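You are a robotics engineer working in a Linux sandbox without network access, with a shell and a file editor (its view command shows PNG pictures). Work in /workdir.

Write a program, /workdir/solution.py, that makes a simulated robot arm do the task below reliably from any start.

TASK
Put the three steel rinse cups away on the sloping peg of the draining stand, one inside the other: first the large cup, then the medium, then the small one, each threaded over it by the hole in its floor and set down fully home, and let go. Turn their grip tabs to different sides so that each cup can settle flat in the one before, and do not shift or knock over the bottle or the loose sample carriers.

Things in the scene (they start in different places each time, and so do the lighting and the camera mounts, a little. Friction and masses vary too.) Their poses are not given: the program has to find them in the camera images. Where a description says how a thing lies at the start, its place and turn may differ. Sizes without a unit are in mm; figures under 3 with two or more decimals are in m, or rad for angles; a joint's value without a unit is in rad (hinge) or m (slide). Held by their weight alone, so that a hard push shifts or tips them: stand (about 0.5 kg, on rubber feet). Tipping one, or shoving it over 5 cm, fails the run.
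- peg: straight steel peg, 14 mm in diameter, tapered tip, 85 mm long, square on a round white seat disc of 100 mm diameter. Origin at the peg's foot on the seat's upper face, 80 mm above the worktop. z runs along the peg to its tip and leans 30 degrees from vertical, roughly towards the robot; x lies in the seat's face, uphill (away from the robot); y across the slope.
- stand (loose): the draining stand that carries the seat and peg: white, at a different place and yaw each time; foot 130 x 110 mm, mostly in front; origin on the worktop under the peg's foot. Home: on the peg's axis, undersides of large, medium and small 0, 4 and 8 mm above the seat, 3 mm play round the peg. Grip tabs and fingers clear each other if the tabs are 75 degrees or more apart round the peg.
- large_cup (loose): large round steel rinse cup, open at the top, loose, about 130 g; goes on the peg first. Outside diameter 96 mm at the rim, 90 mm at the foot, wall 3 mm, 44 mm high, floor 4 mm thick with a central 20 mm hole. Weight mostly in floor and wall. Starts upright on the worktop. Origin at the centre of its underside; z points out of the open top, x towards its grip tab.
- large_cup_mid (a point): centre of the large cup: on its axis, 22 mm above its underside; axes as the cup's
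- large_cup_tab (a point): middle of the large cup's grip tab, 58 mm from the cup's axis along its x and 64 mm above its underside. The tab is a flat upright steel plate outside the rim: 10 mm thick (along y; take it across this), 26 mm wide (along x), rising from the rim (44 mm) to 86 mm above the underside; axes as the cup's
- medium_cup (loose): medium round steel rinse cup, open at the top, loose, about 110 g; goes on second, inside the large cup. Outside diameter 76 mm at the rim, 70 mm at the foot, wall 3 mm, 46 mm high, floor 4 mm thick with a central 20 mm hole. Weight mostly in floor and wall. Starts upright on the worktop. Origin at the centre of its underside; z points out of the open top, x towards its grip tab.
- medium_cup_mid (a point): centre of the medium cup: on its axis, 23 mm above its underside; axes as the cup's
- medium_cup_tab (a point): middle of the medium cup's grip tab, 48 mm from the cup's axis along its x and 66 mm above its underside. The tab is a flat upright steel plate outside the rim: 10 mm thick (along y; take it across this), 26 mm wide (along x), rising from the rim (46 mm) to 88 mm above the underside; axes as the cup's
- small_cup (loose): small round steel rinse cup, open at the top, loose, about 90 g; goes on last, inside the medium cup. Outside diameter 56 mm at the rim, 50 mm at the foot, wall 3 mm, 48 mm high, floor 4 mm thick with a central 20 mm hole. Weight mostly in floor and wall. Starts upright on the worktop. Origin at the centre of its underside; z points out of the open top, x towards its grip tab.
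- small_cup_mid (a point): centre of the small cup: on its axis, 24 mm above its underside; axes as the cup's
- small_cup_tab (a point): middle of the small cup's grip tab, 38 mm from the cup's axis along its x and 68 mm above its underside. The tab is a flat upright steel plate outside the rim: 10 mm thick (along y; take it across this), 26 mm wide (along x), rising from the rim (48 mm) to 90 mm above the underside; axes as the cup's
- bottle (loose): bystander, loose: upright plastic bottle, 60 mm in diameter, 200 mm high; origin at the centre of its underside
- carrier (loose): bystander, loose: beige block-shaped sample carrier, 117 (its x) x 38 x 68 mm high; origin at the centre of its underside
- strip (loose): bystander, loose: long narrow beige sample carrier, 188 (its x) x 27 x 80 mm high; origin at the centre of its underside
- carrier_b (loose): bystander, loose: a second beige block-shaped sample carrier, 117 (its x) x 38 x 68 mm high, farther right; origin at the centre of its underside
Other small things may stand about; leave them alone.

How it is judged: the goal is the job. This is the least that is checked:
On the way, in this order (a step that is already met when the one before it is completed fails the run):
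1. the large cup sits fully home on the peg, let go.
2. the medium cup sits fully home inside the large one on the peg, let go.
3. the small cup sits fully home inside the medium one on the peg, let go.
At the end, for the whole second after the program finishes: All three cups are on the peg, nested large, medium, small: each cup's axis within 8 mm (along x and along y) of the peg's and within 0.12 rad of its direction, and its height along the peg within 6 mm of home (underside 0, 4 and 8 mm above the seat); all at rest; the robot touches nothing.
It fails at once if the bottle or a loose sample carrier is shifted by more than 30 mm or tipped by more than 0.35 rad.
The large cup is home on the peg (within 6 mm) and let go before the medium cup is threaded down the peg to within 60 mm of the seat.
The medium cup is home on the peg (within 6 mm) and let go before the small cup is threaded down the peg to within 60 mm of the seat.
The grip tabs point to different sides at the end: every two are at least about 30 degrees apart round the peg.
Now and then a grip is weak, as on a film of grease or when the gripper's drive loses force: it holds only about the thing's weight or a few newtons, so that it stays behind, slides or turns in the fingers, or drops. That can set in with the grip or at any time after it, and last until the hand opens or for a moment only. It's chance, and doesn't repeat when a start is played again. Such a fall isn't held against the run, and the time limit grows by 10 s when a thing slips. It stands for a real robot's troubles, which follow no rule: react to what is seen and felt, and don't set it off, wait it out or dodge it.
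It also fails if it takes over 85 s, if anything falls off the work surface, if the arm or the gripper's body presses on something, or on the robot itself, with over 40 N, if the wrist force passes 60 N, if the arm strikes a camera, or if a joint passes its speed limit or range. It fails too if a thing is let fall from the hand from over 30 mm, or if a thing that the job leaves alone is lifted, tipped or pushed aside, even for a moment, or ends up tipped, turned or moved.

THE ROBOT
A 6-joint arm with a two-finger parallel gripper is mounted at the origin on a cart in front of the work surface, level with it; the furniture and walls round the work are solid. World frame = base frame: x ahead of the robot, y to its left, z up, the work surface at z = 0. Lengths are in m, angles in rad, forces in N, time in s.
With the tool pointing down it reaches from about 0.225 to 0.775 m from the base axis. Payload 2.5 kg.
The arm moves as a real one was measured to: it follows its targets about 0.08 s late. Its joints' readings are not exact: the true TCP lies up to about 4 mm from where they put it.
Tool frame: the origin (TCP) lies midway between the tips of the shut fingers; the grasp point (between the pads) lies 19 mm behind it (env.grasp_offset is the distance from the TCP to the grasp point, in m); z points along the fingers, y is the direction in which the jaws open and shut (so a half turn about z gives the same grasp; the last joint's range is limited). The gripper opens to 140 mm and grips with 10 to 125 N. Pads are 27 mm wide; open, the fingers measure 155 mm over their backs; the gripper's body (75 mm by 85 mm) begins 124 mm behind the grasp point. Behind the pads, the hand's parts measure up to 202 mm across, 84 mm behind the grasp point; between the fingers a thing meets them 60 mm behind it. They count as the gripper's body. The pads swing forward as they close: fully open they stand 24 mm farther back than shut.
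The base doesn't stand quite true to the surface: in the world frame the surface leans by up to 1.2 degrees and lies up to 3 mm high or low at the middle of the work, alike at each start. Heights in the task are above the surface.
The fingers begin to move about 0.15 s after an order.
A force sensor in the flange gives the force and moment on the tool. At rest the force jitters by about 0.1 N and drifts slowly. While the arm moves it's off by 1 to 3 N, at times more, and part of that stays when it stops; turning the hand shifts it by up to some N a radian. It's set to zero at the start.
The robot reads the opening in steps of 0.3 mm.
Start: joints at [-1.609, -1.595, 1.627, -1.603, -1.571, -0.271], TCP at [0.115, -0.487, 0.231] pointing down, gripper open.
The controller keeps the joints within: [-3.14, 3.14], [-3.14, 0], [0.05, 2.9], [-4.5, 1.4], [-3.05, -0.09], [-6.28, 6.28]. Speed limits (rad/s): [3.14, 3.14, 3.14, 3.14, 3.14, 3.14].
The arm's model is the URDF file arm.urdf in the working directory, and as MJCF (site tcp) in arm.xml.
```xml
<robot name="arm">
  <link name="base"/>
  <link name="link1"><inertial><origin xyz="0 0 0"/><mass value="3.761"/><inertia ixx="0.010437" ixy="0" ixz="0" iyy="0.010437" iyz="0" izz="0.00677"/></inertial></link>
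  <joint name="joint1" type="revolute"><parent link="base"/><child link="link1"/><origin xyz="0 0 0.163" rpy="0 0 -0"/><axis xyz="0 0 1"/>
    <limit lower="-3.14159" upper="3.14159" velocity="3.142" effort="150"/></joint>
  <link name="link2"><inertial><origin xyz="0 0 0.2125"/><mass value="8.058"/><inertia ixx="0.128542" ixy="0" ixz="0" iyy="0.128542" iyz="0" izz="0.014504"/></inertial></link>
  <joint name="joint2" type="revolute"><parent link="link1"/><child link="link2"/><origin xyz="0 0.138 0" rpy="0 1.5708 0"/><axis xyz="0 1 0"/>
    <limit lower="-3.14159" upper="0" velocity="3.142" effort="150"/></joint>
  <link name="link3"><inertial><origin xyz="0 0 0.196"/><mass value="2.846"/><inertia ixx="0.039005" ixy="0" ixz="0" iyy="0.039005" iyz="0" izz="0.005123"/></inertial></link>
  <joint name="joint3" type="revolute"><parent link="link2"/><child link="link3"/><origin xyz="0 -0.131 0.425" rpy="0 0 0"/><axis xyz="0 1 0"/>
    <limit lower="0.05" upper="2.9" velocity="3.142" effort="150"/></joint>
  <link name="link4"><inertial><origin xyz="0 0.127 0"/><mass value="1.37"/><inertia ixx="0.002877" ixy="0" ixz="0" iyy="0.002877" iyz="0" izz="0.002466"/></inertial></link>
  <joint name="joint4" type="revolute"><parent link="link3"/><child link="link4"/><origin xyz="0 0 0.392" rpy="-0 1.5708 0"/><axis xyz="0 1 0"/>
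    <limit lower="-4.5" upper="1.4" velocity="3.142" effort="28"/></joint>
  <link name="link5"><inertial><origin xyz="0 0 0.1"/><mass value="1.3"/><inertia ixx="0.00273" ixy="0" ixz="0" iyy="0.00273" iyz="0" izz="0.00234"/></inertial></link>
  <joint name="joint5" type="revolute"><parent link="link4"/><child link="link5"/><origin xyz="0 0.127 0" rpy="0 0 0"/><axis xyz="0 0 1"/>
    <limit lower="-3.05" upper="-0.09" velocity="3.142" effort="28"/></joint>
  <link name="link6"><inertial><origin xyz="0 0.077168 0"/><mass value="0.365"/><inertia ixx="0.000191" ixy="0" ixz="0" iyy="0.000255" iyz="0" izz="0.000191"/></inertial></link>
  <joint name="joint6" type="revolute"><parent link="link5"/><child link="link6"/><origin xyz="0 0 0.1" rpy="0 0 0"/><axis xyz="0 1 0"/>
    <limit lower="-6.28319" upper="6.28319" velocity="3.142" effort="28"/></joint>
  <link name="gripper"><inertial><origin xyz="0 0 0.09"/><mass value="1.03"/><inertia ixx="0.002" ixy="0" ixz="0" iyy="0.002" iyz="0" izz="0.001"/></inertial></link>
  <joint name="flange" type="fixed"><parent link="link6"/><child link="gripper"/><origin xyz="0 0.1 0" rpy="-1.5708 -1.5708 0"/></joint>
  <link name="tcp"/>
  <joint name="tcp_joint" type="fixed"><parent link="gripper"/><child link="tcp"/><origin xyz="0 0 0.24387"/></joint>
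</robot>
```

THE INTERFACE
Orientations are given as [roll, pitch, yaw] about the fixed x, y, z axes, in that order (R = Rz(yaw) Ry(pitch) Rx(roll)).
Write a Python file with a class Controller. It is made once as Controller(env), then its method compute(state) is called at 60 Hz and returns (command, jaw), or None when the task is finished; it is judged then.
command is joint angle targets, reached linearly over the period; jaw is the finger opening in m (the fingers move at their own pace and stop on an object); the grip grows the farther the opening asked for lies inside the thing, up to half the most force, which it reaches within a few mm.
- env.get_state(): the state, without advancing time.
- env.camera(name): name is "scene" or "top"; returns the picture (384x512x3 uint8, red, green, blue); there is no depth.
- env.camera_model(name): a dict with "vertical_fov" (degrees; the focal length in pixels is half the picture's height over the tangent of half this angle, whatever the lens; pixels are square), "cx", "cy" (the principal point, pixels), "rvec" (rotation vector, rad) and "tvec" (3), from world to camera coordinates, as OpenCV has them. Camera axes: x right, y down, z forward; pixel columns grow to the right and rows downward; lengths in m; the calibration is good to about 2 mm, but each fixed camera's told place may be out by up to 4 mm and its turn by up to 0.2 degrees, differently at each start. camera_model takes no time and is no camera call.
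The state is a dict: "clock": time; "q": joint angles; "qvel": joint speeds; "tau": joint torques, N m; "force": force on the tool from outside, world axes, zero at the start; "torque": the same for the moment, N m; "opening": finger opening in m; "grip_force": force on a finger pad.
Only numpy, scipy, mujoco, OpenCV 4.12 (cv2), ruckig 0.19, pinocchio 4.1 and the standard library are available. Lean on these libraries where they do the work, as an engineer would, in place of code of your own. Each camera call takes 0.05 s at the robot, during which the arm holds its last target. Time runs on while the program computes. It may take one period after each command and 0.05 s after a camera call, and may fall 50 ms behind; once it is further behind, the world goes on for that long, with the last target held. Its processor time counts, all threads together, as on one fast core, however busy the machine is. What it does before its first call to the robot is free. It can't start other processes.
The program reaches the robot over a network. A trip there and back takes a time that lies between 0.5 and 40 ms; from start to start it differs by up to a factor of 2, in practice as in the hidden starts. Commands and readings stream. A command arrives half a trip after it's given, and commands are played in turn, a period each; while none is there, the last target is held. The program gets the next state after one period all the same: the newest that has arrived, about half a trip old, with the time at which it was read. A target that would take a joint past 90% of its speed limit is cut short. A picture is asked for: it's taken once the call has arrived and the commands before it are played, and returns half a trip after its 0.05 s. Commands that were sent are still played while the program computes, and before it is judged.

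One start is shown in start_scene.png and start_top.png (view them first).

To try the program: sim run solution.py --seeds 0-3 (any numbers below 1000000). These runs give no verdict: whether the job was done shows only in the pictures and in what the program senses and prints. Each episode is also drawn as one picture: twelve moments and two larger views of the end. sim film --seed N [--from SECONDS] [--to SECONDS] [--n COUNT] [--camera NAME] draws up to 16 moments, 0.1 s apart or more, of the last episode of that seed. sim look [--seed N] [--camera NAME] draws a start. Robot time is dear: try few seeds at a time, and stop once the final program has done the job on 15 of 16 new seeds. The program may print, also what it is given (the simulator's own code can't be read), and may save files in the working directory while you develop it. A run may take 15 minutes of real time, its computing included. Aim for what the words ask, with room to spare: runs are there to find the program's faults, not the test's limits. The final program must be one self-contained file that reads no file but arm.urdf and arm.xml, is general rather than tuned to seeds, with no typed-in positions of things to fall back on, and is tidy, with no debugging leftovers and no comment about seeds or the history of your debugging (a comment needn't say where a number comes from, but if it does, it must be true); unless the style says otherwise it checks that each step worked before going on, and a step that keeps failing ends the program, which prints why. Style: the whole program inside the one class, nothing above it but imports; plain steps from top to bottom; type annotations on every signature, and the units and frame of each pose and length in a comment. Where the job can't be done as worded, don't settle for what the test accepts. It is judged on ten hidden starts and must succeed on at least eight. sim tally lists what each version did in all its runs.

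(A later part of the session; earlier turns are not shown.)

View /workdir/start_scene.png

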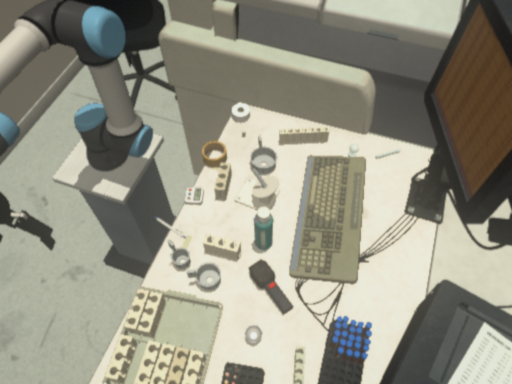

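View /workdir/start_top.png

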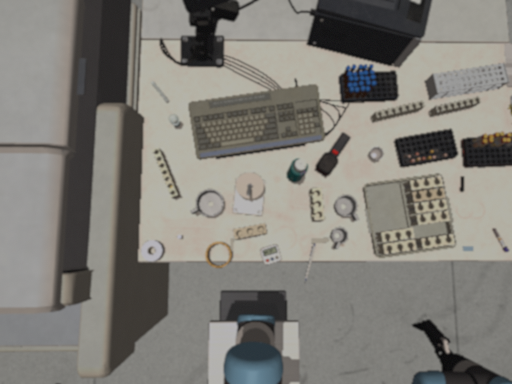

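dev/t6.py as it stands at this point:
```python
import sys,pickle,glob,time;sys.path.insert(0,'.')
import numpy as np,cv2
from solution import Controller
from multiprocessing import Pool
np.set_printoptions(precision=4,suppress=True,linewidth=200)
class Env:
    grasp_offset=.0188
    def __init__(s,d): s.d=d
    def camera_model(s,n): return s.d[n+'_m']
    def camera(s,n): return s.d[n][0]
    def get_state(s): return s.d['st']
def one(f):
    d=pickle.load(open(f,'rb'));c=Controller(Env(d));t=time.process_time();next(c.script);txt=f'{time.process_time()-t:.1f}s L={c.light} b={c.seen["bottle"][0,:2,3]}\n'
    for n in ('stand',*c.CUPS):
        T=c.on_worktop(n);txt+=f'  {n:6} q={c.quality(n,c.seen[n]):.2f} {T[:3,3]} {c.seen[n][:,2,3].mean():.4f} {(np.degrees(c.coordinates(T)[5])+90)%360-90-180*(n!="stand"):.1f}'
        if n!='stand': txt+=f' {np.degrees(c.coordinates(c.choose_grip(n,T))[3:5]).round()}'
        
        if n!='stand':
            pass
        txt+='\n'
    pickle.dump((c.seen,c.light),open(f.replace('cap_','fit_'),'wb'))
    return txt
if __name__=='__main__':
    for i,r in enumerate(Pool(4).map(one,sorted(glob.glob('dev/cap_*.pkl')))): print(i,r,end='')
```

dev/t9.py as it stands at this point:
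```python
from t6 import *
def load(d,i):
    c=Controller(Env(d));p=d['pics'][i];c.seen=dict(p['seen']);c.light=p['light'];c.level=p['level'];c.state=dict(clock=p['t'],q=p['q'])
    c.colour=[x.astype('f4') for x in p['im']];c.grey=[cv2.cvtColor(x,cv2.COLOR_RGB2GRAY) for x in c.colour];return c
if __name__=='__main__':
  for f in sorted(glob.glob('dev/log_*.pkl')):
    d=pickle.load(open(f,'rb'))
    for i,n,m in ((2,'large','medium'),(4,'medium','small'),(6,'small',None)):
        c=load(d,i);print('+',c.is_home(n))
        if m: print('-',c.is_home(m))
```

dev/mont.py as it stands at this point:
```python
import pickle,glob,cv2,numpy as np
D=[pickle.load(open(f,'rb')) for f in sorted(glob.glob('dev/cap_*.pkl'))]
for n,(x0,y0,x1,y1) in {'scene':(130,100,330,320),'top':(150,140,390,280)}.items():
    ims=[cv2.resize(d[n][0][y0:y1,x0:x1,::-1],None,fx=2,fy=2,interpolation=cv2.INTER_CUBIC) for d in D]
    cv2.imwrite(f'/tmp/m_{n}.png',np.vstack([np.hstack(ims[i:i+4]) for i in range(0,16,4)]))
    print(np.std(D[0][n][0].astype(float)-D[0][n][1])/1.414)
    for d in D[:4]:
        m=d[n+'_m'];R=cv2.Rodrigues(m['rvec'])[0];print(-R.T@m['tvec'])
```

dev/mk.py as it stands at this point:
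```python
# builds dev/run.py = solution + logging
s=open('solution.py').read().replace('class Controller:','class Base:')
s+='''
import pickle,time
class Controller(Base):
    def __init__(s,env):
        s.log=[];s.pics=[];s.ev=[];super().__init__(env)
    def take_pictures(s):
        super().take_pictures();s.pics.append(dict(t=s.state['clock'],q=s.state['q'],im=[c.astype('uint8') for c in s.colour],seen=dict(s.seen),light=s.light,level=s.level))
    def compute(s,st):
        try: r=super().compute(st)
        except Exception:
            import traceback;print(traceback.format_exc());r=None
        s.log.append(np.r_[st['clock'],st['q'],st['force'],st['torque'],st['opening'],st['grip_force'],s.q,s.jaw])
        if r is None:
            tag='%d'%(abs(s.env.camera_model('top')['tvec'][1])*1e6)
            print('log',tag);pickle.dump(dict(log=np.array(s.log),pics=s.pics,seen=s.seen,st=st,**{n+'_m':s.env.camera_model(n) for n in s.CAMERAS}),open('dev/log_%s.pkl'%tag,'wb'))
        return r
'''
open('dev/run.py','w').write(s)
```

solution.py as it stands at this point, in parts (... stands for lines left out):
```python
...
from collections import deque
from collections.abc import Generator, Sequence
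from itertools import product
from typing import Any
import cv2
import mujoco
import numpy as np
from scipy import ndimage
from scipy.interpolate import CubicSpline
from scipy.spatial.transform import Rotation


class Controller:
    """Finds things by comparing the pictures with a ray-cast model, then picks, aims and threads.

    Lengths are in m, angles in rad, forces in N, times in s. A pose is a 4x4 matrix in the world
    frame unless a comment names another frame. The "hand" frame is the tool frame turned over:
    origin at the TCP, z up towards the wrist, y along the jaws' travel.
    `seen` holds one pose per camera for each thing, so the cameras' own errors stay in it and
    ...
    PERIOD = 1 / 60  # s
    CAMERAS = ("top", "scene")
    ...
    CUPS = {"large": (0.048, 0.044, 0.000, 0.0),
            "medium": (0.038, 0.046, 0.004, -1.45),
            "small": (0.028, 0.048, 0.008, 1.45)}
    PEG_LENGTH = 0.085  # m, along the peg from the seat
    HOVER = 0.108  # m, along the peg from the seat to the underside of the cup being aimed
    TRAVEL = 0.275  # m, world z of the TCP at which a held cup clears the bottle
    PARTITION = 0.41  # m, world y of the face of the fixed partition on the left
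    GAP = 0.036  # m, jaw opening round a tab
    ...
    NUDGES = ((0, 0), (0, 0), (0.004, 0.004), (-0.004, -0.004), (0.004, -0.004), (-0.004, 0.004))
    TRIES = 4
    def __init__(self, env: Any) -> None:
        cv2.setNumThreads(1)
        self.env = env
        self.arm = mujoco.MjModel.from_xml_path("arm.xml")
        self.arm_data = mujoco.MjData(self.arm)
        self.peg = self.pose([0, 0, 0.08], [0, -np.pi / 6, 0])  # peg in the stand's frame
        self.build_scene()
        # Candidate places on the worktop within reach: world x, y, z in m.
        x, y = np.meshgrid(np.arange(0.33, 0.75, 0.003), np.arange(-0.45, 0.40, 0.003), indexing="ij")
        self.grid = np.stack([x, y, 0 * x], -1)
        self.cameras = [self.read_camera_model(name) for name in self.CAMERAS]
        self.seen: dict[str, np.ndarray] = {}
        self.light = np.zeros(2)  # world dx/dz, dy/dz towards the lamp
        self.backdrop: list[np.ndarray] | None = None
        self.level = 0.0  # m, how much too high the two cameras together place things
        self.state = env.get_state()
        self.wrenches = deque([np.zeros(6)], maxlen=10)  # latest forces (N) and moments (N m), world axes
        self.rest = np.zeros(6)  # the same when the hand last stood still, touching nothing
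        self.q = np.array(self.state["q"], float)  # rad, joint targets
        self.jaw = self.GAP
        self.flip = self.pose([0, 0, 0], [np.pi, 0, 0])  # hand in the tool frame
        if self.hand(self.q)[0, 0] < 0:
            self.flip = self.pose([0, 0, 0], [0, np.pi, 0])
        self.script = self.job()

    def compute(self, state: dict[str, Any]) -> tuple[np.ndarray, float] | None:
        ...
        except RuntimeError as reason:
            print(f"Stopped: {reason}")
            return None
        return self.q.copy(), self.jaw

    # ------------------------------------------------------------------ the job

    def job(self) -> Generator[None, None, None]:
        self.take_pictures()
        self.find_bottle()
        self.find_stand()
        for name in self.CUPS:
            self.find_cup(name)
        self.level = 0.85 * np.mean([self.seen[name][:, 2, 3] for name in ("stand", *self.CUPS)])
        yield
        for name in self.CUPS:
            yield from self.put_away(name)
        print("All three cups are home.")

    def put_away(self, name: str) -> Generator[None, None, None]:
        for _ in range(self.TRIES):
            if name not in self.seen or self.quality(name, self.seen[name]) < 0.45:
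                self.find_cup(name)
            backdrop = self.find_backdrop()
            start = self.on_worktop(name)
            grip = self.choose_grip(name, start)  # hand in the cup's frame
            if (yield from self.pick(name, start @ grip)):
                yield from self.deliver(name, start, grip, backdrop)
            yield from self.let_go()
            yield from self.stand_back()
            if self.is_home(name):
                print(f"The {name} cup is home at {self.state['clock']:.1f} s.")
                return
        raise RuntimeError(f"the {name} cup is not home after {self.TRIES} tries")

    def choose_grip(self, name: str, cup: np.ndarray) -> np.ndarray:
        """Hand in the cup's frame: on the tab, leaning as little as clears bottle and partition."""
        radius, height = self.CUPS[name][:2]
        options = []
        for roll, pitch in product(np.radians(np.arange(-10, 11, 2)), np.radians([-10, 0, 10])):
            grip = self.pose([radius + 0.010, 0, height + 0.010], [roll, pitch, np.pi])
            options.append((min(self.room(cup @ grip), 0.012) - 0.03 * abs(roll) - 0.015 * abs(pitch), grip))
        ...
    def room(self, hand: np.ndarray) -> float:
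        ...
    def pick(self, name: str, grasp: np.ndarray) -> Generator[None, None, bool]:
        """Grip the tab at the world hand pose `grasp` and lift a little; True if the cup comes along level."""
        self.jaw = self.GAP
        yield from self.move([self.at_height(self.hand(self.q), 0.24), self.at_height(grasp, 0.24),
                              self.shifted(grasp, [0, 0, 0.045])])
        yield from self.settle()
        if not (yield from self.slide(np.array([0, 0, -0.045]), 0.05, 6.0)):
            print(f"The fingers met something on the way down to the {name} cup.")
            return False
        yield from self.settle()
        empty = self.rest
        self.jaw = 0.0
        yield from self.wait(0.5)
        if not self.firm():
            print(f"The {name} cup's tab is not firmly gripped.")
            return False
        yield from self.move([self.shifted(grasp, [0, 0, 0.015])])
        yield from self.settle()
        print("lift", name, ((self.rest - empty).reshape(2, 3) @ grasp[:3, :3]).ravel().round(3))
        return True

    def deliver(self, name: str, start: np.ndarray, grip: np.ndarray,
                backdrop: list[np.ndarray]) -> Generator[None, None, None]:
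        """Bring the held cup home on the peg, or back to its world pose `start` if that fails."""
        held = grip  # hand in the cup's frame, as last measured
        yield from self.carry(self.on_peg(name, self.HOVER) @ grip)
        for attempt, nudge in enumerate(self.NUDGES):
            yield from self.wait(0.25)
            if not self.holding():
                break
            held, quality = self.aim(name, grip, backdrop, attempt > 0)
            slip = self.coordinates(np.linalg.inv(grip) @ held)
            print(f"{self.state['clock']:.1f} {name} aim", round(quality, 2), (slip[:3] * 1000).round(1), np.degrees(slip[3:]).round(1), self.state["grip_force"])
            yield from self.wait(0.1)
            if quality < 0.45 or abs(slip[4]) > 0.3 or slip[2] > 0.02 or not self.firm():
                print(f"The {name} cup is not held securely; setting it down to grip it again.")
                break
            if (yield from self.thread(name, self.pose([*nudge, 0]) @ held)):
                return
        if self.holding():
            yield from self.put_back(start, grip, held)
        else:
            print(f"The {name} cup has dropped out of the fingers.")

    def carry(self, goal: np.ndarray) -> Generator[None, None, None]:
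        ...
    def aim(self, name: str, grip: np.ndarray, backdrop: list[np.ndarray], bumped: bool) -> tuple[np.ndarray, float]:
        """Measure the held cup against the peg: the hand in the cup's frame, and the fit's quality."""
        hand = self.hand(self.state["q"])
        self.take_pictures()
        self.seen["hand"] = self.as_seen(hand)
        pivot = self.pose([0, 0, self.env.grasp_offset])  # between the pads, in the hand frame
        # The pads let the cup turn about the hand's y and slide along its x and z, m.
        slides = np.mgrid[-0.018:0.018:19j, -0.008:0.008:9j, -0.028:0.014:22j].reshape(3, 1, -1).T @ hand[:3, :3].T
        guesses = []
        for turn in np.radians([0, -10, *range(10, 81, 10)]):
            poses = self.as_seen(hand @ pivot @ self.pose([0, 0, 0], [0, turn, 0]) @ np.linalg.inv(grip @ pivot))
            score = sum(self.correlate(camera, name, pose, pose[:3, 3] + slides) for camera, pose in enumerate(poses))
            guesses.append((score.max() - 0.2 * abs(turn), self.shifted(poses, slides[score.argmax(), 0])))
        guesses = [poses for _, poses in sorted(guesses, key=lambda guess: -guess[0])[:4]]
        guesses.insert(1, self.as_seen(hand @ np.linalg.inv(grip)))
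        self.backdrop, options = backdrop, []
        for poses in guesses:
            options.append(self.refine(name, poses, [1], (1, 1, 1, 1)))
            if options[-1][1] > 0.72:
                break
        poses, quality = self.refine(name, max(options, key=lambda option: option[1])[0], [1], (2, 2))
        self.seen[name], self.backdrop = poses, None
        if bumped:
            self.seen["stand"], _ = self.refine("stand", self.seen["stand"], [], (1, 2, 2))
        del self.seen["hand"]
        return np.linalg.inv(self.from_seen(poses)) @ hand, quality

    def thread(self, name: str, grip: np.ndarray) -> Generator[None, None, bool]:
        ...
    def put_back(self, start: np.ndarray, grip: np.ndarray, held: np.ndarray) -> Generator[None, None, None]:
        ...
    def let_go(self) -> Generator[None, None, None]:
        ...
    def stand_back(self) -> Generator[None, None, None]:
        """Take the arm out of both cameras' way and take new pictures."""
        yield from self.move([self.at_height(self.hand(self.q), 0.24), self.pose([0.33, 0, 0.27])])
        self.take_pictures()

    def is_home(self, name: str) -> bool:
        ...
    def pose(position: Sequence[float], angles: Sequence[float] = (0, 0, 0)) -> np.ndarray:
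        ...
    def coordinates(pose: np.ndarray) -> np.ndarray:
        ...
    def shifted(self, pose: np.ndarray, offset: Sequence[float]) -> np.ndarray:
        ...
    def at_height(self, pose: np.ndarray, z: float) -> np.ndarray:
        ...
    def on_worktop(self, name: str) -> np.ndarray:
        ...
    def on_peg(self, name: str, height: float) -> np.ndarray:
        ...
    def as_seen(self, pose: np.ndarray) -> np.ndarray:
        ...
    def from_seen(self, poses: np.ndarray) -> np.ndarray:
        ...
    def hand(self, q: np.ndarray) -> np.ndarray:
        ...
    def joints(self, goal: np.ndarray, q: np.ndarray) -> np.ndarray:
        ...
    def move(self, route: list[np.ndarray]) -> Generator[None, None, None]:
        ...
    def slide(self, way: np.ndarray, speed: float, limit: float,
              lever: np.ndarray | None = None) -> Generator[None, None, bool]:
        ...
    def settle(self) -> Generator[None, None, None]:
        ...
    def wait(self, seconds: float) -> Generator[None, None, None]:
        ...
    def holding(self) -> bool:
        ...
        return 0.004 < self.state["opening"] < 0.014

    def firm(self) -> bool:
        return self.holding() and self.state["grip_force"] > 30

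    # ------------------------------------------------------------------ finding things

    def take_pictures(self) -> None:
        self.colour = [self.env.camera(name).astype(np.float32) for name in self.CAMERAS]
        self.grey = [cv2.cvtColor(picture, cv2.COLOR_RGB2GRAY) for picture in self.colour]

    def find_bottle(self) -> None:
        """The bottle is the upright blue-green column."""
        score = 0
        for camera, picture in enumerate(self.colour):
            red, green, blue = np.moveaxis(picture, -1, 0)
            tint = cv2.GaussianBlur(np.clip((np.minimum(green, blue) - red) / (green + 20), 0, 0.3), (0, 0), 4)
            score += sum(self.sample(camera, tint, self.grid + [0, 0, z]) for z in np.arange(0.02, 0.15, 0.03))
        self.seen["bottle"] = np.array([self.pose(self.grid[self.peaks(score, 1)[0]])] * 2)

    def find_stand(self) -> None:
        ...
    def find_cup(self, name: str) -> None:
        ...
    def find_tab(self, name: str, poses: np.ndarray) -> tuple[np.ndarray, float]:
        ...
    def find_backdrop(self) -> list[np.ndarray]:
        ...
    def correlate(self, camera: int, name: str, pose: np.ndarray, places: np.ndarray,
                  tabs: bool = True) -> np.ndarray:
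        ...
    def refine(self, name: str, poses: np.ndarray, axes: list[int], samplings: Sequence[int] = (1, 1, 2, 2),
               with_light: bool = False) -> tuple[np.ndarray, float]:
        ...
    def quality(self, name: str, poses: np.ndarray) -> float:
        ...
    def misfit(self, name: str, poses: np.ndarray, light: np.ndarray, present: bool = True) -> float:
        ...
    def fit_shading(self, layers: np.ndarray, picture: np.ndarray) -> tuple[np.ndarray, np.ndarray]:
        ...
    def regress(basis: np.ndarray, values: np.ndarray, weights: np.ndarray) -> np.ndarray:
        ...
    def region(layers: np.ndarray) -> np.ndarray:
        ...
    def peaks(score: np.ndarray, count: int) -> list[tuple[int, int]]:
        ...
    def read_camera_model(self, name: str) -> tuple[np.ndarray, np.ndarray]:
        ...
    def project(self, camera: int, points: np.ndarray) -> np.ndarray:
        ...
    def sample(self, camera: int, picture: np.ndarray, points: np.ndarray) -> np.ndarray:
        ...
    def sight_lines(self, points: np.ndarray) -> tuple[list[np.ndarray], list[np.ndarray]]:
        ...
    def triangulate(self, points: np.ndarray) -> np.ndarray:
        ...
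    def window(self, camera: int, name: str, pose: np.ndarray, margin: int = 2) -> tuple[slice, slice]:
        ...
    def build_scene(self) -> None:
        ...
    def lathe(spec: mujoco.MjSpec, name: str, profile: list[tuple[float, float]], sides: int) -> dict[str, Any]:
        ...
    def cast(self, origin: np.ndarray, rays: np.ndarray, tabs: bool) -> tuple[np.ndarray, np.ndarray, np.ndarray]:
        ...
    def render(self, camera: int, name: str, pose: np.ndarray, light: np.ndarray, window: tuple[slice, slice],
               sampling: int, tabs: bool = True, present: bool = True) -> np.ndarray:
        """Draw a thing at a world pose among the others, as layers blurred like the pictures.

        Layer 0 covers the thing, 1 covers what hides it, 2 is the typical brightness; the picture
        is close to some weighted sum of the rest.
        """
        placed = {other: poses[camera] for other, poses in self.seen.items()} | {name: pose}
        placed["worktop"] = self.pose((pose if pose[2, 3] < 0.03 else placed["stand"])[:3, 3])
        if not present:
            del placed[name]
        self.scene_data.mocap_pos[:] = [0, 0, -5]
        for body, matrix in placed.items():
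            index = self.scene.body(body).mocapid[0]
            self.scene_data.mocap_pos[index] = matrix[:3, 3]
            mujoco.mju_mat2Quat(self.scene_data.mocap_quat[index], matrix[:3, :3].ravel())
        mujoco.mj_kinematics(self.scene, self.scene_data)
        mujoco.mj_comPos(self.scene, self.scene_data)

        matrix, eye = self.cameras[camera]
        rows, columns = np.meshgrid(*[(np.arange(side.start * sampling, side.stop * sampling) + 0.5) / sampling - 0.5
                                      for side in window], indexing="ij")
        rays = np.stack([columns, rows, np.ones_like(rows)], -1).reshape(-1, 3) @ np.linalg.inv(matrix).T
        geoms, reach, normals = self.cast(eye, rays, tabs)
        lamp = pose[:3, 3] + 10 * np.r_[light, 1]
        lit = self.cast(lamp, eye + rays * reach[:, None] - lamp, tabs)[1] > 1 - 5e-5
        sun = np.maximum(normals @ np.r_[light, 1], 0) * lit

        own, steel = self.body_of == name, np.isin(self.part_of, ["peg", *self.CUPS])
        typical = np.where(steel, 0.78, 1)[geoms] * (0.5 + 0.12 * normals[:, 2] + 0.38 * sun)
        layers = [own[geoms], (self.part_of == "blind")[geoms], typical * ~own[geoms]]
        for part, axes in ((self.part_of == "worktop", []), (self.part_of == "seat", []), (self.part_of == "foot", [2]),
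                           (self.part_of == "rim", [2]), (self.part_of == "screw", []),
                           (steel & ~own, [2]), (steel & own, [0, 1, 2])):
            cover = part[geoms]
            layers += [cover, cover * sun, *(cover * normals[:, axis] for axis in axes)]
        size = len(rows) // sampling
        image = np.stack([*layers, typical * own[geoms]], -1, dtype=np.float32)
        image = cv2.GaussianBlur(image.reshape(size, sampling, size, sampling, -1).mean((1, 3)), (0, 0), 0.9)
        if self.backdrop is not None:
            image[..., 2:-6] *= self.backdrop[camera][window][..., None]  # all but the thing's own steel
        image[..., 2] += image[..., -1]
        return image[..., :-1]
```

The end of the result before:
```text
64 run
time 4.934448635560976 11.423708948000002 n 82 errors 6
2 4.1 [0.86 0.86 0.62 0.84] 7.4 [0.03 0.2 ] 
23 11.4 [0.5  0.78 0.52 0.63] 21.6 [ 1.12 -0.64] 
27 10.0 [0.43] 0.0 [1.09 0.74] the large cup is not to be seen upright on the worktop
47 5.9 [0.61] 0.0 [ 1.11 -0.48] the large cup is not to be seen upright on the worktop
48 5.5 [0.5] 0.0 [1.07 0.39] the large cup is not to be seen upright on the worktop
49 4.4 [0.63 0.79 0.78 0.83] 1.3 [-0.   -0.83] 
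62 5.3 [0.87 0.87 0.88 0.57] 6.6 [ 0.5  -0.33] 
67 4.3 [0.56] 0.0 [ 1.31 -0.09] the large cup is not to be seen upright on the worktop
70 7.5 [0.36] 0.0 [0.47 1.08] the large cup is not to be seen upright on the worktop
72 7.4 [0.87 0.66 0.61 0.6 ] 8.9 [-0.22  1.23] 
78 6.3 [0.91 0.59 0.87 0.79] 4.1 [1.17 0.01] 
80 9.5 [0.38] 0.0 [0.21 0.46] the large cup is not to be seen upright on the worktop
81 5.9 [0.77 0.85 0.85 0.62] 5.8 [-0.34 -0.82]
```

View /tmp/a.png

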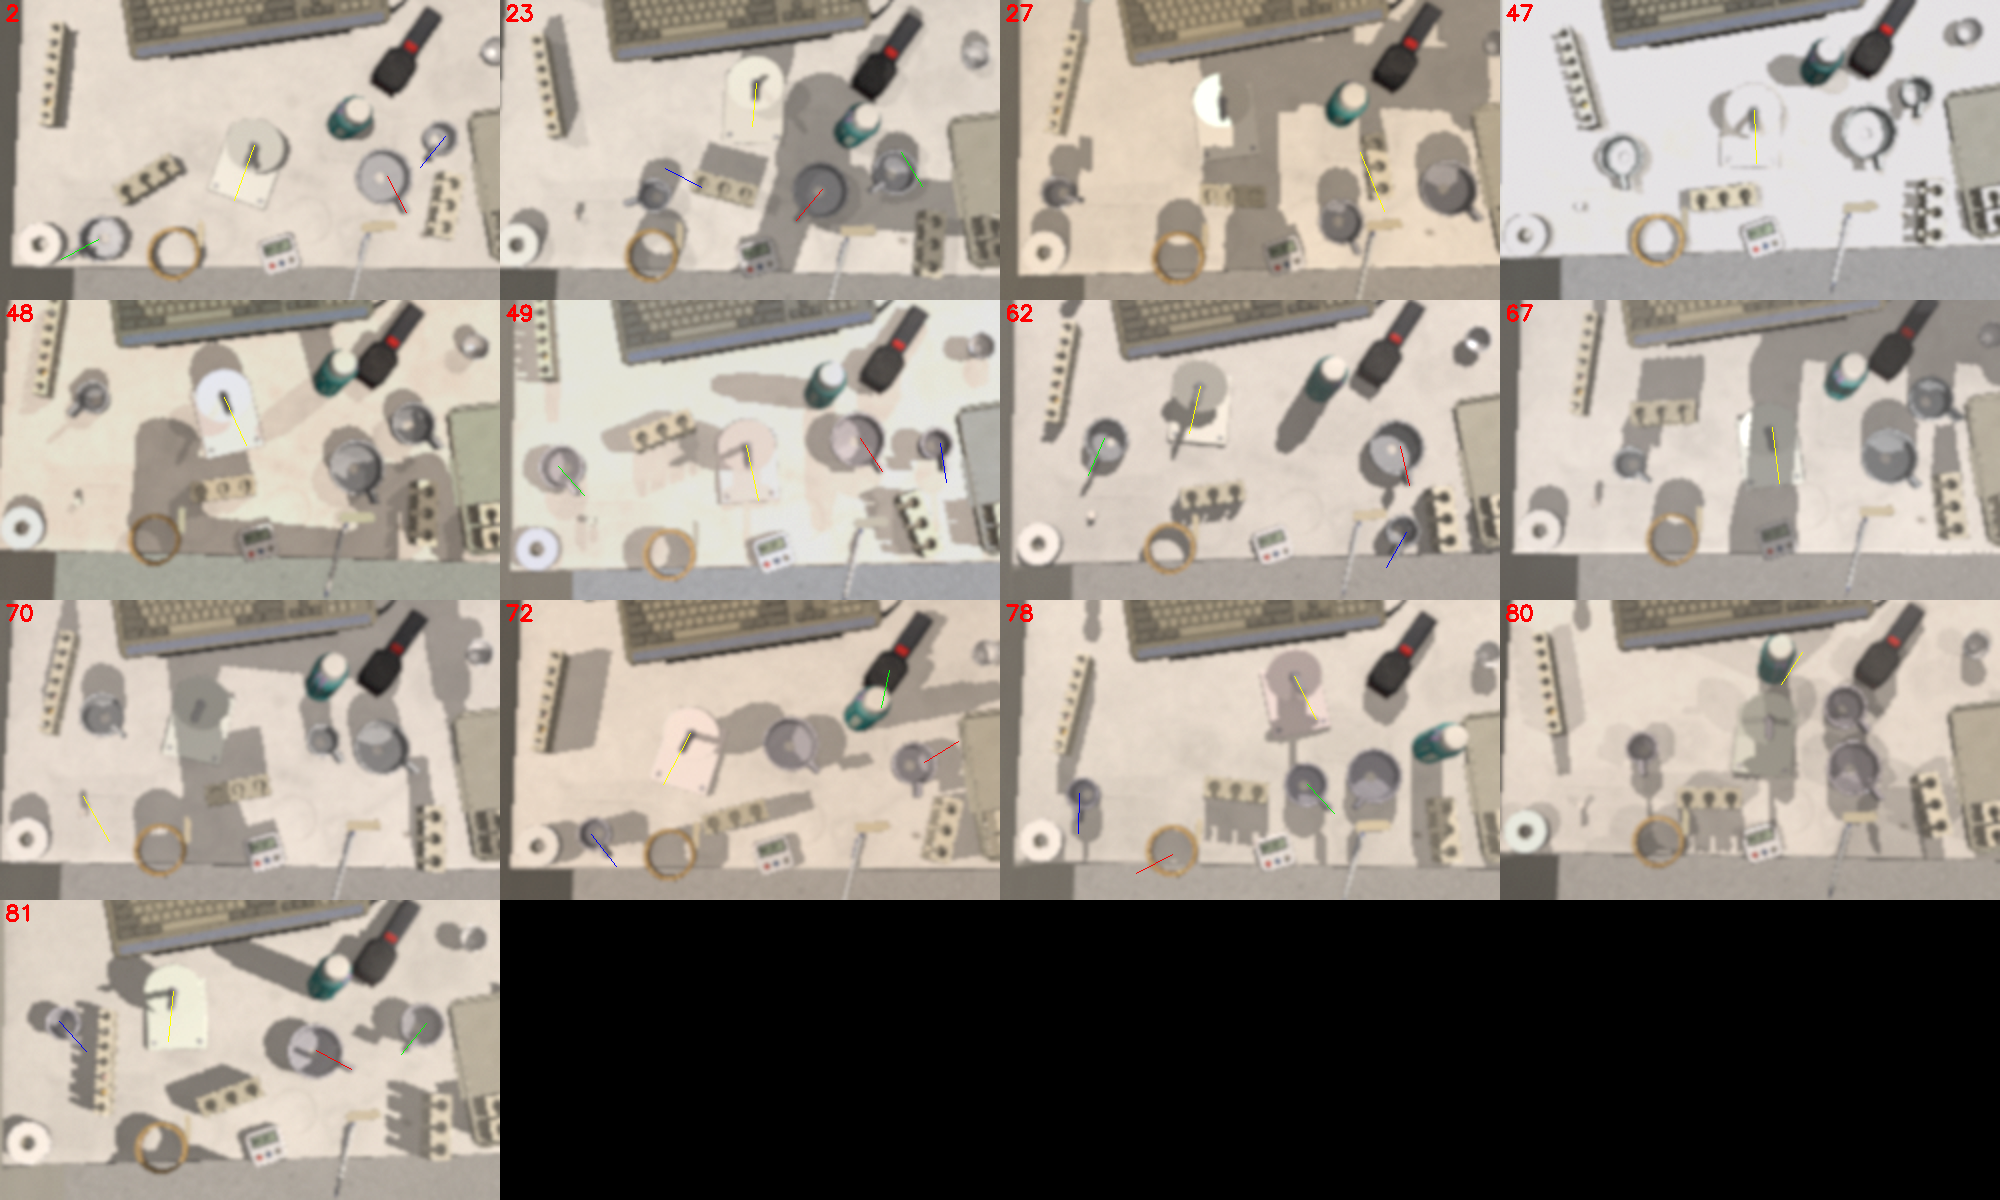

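```bash
cd /workdir; cat > dev/t15.py <<'E'
from t9 import *
import mujoco,itertools
for f in sorted(glob.glob('dev/log_*.pkl'))[:6]:
    d=pickle.load(open(f,'rb'))
    if len(d['pics'])>2: print([np.median((p['im'][k][40:150,300:500]+1.)/(d['pics'][0]['im'][k][40:150,300:500]+1.)).round(3) for p in d['pics'][1:4] for k in (0,1)])
c=load(d,0);q0=np.array([-1.609,-1.595,1.627,-1.603,-1.571,-.271])
def caps(q):
    H=c.hand(q);D=c.arm_data;p=D.xpos;R=D.xmat.reshape(-1,3,3)
    return [(p[1]*0,p[1],.065),(p[1],p[2],.065),(p[2].copy(),p[2]+R[2]@[0,0,.425],.06),(p[2]+R[2]@[0,0,.425],p[3].copy(),.06),(p[3].copy(),p[4].copy(),.045),(p[4].copy(),p[5].copy(),.045),(p[5].copy(),p[6].copy(),.045),(p[6].copy(),H[:3,3],.05)]
G=np.mgrid[.42:.7:15j,-.35:.35:29j].reshape(2,-1).T
Ls=[s*np.array([np.cos(a),np.sin(a)]) for s in (.3,.6,.9,1.2) for a in np.radians(np.arange(90,271,15))]
def sh(q):
    C=[(np.array(a),np.array(b),r) for a,b,r in caps(q)];o=[]
    for L in Ls:
        m=np.zeros(len(G),bool);l=np.r_[L,1];l/=np.linalg.norm(l)
        for a,b,r in C:
            for t in np.linspace(0,1,10):
                v=a+(b-a)*t-np.c_[G,np.full(len(G),.04)];m|=np.linalg.norm(np.cross(v,l),axis=1)<r
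        o.append(m)
    return np.array(o)
S0=sh(q0);print('start',S0.mean());S={}
for r in (.28,.36,.45):
  for a in (-60,-45,-30,-15,0,20,40):
    for z in (.24,):
        q=q0;T=c.pose([r*np.cos(np.radians(a)),r*np.sin(np.radians(a)),z])
        for s in np.linspace(0,1,6): q=c.joints(c.pose(c.hand(q0)[:3,3]*(1-s)+T[:3,3]*s),q)
        S[r,a]=sh(q);print(r,a,S[r,a].mean().round(3),(S[r,a]&S0).mean().round(3),q.round(2))
print(sorted(((S[a]&S[b]&S0).mean().round(4),a,b) for a,b in itertools.combinations(S,2))[:8])
E
python dev/t15.py; cat > dev/t16.py <<'E'
from t6 import *
F=sorted(glob.glob('dev/cap_*.pkl'));rows=[]
for i,f in enumerate(F):
    if i in (23,27,47,48,67,70,72,78,80): continue
    c=Controller(Env(pickle.load(open(f,'rb'))));c.take_pictures();c.seen,c.light=pickle.load(open(f.replace('cap_','fit_'),'rb'));r=[np.linalg.norm(c.light)]
    for k in (0,1):
        T=c.seen['large'][k];w=c.window(k,'large',T);A=c.render(k,'large',T,c.light,w,2);m=c.region(A);g=c.fit_shading(A[m],c.grey[k][w][m])[0]
        W=np.percentile(c.sample(k,c.grey[k],c.grid),75);r+=[g[0]/W,g[1]/W,*g[-5:]/W]
    rows.append(r)
R=np.array(rows);R=R[np.argsort(R[:,0])];np.set_printoptions(precision=2)
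print(R[-22:]);print(np.median(R[:25],0),np.median(R[25:51],0),np.median(R[51:],0),R.std(0),sep='\n')
E
python dev/t16.py
```

```text
[np.float64(1.026), np.float64(1.036), np.float64(1.0), np.float64(1.022), np.float64(1.027), np.float64(1.036)]
[np.float64(1.024), np.float64(1.022), np.float64(0.994), np.float64(1.019), np.float64(0.994), np.float64(1.019)]
[np.float64(1.028), np.float64(1.024), np.float64(1.0), np.float64(1.018), np.float64(1.034), np.float64(1.02)]
[np.float64(1.041), np.float64(1.0), np.float64(1.0), np.float64(1.0), np.float64(1.05), np.float64(1.0)]
[np.float64(1.019), np.float64(1.04), np.float64(1.0), np.float64(1.021), np.float64(1.022), np.float64(1.026)]
start 0.08921308576480991
0.28 -60 0.102 0.036 [-1.55 -2.17  1.99 -1.39 -1.57 -1.55]
0.28 -45 0.099 0.033 [-1.28 -2.17  1.99 -1.39 -1.57 -1.28]
0.28 -30 0.094 0.034 [-1.02 -2.17  1.99 -1.39 -1.57 -1.02]
0.28 -15 0.092 0.039 [-0.76 -2.17  1.99 -1.39 -1.57 -0.76]
0.28 0 0.09 0.039 [-0.5  -2.17  1.99 -1.39 -1.57 -0.5 ]
0.28 20 0.083 0.033 [-0.15 -2.17  1.99 -1.39 -1.57 -0.15]
0.28 40 0.075 0.024 [ 0.2  -2.17  1.99 -1.39 -1.57  0.2 ]
0.36 -60 0.109 0.045 [-1.43 -1.95  1.88 -1.5  -1.57 -1.43]
0.36 -45 0.116 0.038 [-1.17 -1.95  1.88 -1.5  -1.57 -1.17]
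0.36 -30 0.123 0.035 [-0.91 -1.95  1.88 -1.5  -1.57 -0.9 ]
0.36 -15 0.129 0.034 [-0.64 -1.95  1.88 -1.5  -1.57 -0.64]
0.36 0 0.127 0.031 [-0.38 -1.95  1.88 -1.5  -1.57 -0.38]
0.36 20 0.118 0.031 [-0.03 -1.95  1.88 -1.5  -1.57 -0.03]
0.36 40 0.1 0.023 [ 0.32 -1.95  1.88 -1.5  -1.57  0.32]
0.45 -60 0.111 0.056 [-1.35 -1.72  1.72 -1.57 -1.57 -1.35]
0.45 -45 0.135 0.041 [-1.09 -1.72  1.72 -1.57 -1.57 -1.09]
0.45 -30 0.151 0.032 [-0.83 -1.72  1.72 -1.57 -1.57 -0.83]
0.45 -15 0.167 0.028 [-0.56 -1.72  1.72 -1.57 -1.57 -0.56]
0.45 0 0.166 0.029 [-0.3  -1.72  1.72 -1.57 -1.57 -0.3 ]
0.45 20 0.156 0.031 [ 0.05 -1.72  1.72 -1.57 -1.57  0.05]
0.45 40 0.13 0.024 [ 0.4  -1.72  1.72 -1.57 -1.57  0.4 ]
[(np.float64(0.0084), (0.28, -45), (0.28, 40)), (np.float64(0.0085), (0.28, -45), (0.36, 40)), (np.float64(0.0089), (0.28, -60), (0.28, 40)), (np.float64(0.0091), (0.36, -45), (0.36, 40)), (np.float64(0.0092), (0.28, 40), (0.36, -45)), (np.float64(0.0095), (0.28, -30), (0.36, 40)), (np.float64(0.0096), (0.28, -60), (0.36, 40)), (np.float64(0.0098), (0.28, -30), (0.28, 40))]
[[ 0.3   0.58  0.41  0.36  0.49 -0.    0.03  0.09  0.54  0.47  0.36  0.44 -0.01 -0.04  0.03]
 [ 0.31  0.55  0.44  0.23  0.43 -0.02  0.09  0.21  0.58  0.41  0.42  0.3   0.01 -0.03  0.08]
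 [ 0.33  0.55  0.43  0.25  0.32 -0.01  0.04  0.21  0.55  0.45  0.29  0.39 -0.01 -0.    0.11]
 [ 0.33  0.71  0.27  0.33  0.37  0.   -0.    0.29  0.7   0.3   0.33  0.34  0.01 -0.04  0.28]
 [ 0.34  0.55  0.43  0.37  0.19 -0.03  0.04  0.16  0.64  0.34  0.33  0.42  0.05 -0.07  0.06]
 [ 0.35  0.62  0.36  0.25  0.39 -0.04 -0.02  0.22  0.62  0.39  0.29  0.39 -0.   -0.01  0.13]
 [ 0.38  0.6   0.39  0.28  0.36 -0.02 -0.01  0.16  0.57  0.44  0.31  0.35  0.02 -0.04  0.11]
 [ 0.41  0.6   0.39  0.4   0.3   0.02 -0.01  0.11  0.52  0.47  0.35  0.36  0.01 -0.01  0.08]
 [ 0.44  0.63  0.35  0.32  0.28  0.01 -0.01  0.18  0.67  0.33  0.38  0.35 -0.02 -0.02  0.13]
 [ 0.5   0.6   0.4   0.31  0.41 -0.02 -0.04  0.16  0.63  0.37  0.43  0.39 -0.03 -0.    0.06]
 [ 0.58  0.53  0.46  0.34  0.34  0.04 -0.07  0.09  0.54  0.47  0.35  0.47 -0.01 -0.    0.08]
 [ 0.6   0.54  0.46  0.36  0.4   0.01  0.01  0.06  0.53  0.47  0.41  0.36 -0.   -0.   -0.  ]
 [ 0.7   0.54  0.45  0.24  0.26 -0.02  0.06  0.19  0.62  0.38  0.38  0.38  0.03 -0.06  0.08]
 [ 0.77  0.67  0.3   0.35  0.29 -0.03 -0.    0.23  0.66  0.3   0.45  0.29  0.02 -0.05  0.12]
 [ 0.78  0.65  0.33  0.32  0.32 -0.01  0.04  0.23  0.64  0.35  0.36  0.35  0.05 -0.11  0.15]
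 [ 0.83  0.69  0.28  0.42  0.24  0.05 -0.08  0.18  0.63  0.34  0.4   0.25  0.02 -0.04  0.15]
 [ 0.89  0.56  0.42  0.47  0.34 -0.02 -0.08  0.05  0.54  0.46  0.39  0.41 -0.01 -0.07  0.04]
 [ 0.91  0.64  0.33  0.43  0.32  0.13 -0.11  0.12  0.62  0.35  0.33  0.33  0.03 -0.09  0.17]
 [ 0.98  0.64  0.31  0.3   0.24  0.03  0.06  0.21  0.65  0.35  0.35  0.28  0.03 -0.07  0.13]
 [ 1.12  0.69  0.19  0.43  0.22  0.02  0.04  0.11  0.69  0.23  0.38  0.22  0.09 -0.05  0.16]
 [ 1.16  0.66  0.27  0.36  0.21 -0.02  0.07  0.11  0.65  0.32  0.3   0.29 -0.   -0.05  0.13]
 [ 1.29  0.71  0.29  0.3   0.23 -0.02 -0.03  0.24  0.68  0.32  0.42  0.22  0.04 -0.07  0.13]]
[ 0.09  0.6   0.36  0.28  0.46 -0.01  0.04  0.2   0.58  0.41  0.33  0.55  0.01 -0.04 -0.02]
[ 0.22  0.62  0.37  0.28  0.36 -0.02  0.02  0.24  0.65  0.35  0.34  0.38  0.01 -0.04  0.16]
[ 0.59  0.61  0.37  0.33  0.32 -0.01 -0.    0.17  0.63  0.36  0.36  0.35  0.01 -0.04  0.12]
[0.29 0.11 0.12 0.07 0.2  0.03 0.07 0.19 0.08 0.08 0.05 0.31 0.03 0.04 0.29]
```

```bash
cd /workdir; for s in $(seq 104 114) $(seq 128 135) $(seq 148 163); do p=$(sim look --seed $s --camera top | awk '{print $2}'); cp $p /tmp/look_$s.png; rm $p; done; python - <<'E'
import glob,pickle,cv2,numpy as np
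F=sorted(glob.glob('dev/cap_*.pkl'));L={f:cv2.imread(f)[...,::-1].astype(float) for f in glob.glob('/tmp/look_*.png')}
for i in (23,27,47,48,49,62,67,70,72,78):
    im=pickle.load(open(F[i],'rb'))['top'][0];print(i,min((np.abs(v-im).mean().round(1),k) for k,v in L.items()))
s=open('solution.py').read()
def between(a,b,new):
    global s
    i=s.index(a);j=s.index(b,i);s=s[:i]+new+s[j:]
def rep(a,b):
    global s
    assert a in s,a
    s=s.replace(a,b)
between('    def job(','    def put_away(','''    def job(self) -> Generator[None, None, None]:
        views = yield from self.sweep()
        self.survey(views)
        yield from self.wait(0.1)
        for name in self.CUPS:
            yield from self.put_away(name)
        print("All three cups are home.")

    def sweep(self) -> Generator[None, None, list[list[np.ndarray]]]:
        """Pictures from the start pose and from each lookout, so the arm's shadow falls differently."""
        views = [self.take_pictures()]
        for place in self.LOOKOUTS:
            yield from self.move([self.pose(place)])
            views.append(self.take_pictures())
        return views

    def survey(self, views: list[list[np.ndarray]]) -> None:
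        """Find everything in the brightest of the views, and the lookout that shades the stand least."""
        views = [[picture * (np.median(first) / np.median(picture)) for picture, first in zip(view, views[0])]
                 for view in views]
        self.use_pictures(list(np.max(views, 0)))
        self.find_bottle()
        self.find_stand()
        for name in self.CUPS:
            self.find_cup(name)
        self.level = 0.85 * np.mean([self.seen[name][:, 2, 3] for name in ("stand", *self.CUPS)])
        window = self.window(0, "stand", self.seen["stand"][0])
        self.lookout = self.LOOKOUTS[np.argmax([view[0][window].mean() for view in views[1:]] * np.array([1, 1.02, 1]))]

''')
rep('''    TRIES = 4
''','''    # World places (m) of the TCP where the arm hides nothing from the cameras.
    LOOKOUTS = ((0.23, -0.21, 0.25), (0.32, 0.0, 0.25), (0.25, 0.19, 0.25))
    TRIES = 4
''')
rep("        self.level = 0.0","        self.lookout = self.LOOKOUTS[1]\n        self.level = 0.0")
rep("self.pose([0.33, 0, 0.27])])\n        self.take_pictures()","self.pose(self.lookout)])\n        yield from self.wait(0.1)\n        self.use_pictures(self.take_pictures())")
rep('''        self.take_pictures()
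        self.seen["hand"]''','''        self.use_pictures(self.take_pictures())
        self.seen["hand"]''')
between('    def take_pictures(','    def find_bottle','''    def take_pictures(self) -> list[np.ndarray]:
        return [self.env.camera(name).astype(np.float32) for name in self.CAMERAS]

    def use_pictures(self, pictures: list[np.ndarray]) -> None:
        """Work from these pictures, and mark the pixels too dark or too coloured for cup or stand."""
        self.colour, self.grey, self.foreign = pictures, [], []
        for camera, picture in enumerate(pictures):
            worktop = np.percentile(self.sample(camera, picture, self.grid[::4, ::4]), 75, axis=(0, 1))
            red, green, blue = np.moveaxis(picture / worktop, -1, 0)
            tint = np.hypot(red - green, blue - green) / (green + 0.1)
            self.grey.append(cv2.cvtColor(picture, cv2.COLOR_RGB2GRAY))
            self.foreign.append(np.clip(np.maximum(10 * (tint - 0.2), 15 * (0.3 - green)), 0, 1).astype(np.float32))

''')
between('''        yield from self.settle()
        empty = self.rest''','    def deliver(','''        yield from self.wait(0.1)
        self.jaw = 0.0
        yield from self.wait(0.5)
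        if not self.firm():
            print(f"The {name} cup's tab is not firmly gripped.")
            return False
        return True

''')
rep("Grip the tab at the world hand pose `grasp` and lift a little; True if the cup comes along level.","Come down on the tab at the world hand pose `grasp` and grip it; True if the grip is firm.")
rep('''        lamp = pose[:3, 3] + 10 * np.r_[light, 1]
''','''        towards = np.r_[light, 1] / np.hypot(np.linalg.norm(light), 1)
        lamp = pose[:3, 3] + 10 * towards
''')
rep("normals @ np.r_[light, 1]","normals @ towards")
rep("typical = np.where(steel, 0.78, 1)[geoms] * (0.5 + 0.12 * normals[:, 2] + 0.38 * sun)","typical = np.where(steel, 0.8, 1)[geoms] * (0.42 + 0.18 * normals[:, 2] + 0.4 * sun)")
open('solution.py','w').write(s)
open('dev/cap2.py','w').write(s.replace('class Controller:','class Base:')+'''
import pickle
class Controller(Base):
    def job(s):
        st=s.state;v=yield from s.sweep()
        d={'st':st,'views':[[p.astype('uint8') for p in x] for x in v],**{n+'_m':s.env.camera_model(n) for n in s.CAMERAS}}
        pickle.dump(d,open('dev/sw_%d.pkl'%(abs(d['top_m']['tvec'][1])*1e6),'wb'))
''')
E
```

```text
23 (np.float64(0.6), '/tmp/look_106.png')
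27 (np.float64(0.5), '/tmp/look_111.png')
47 (np.float64(0.6), '/tmp/look_130.png')
48 (np.float64(0.5), '/tmp/look_132.png')
49 (np.float64(0.5), '/tmp/look_133.png')
62 (np.float64(13.9), '/tmp/look_133.png')
67 (np.float64(0.5), '/tmp/look_151.png')
70 (np.float64(0.5), '/tmp/look_154.png')
72 (np.float64(0.5), '/tmp/look_156.png')
78 (np.float64(0.5), '/tmp/look_162.png')
```

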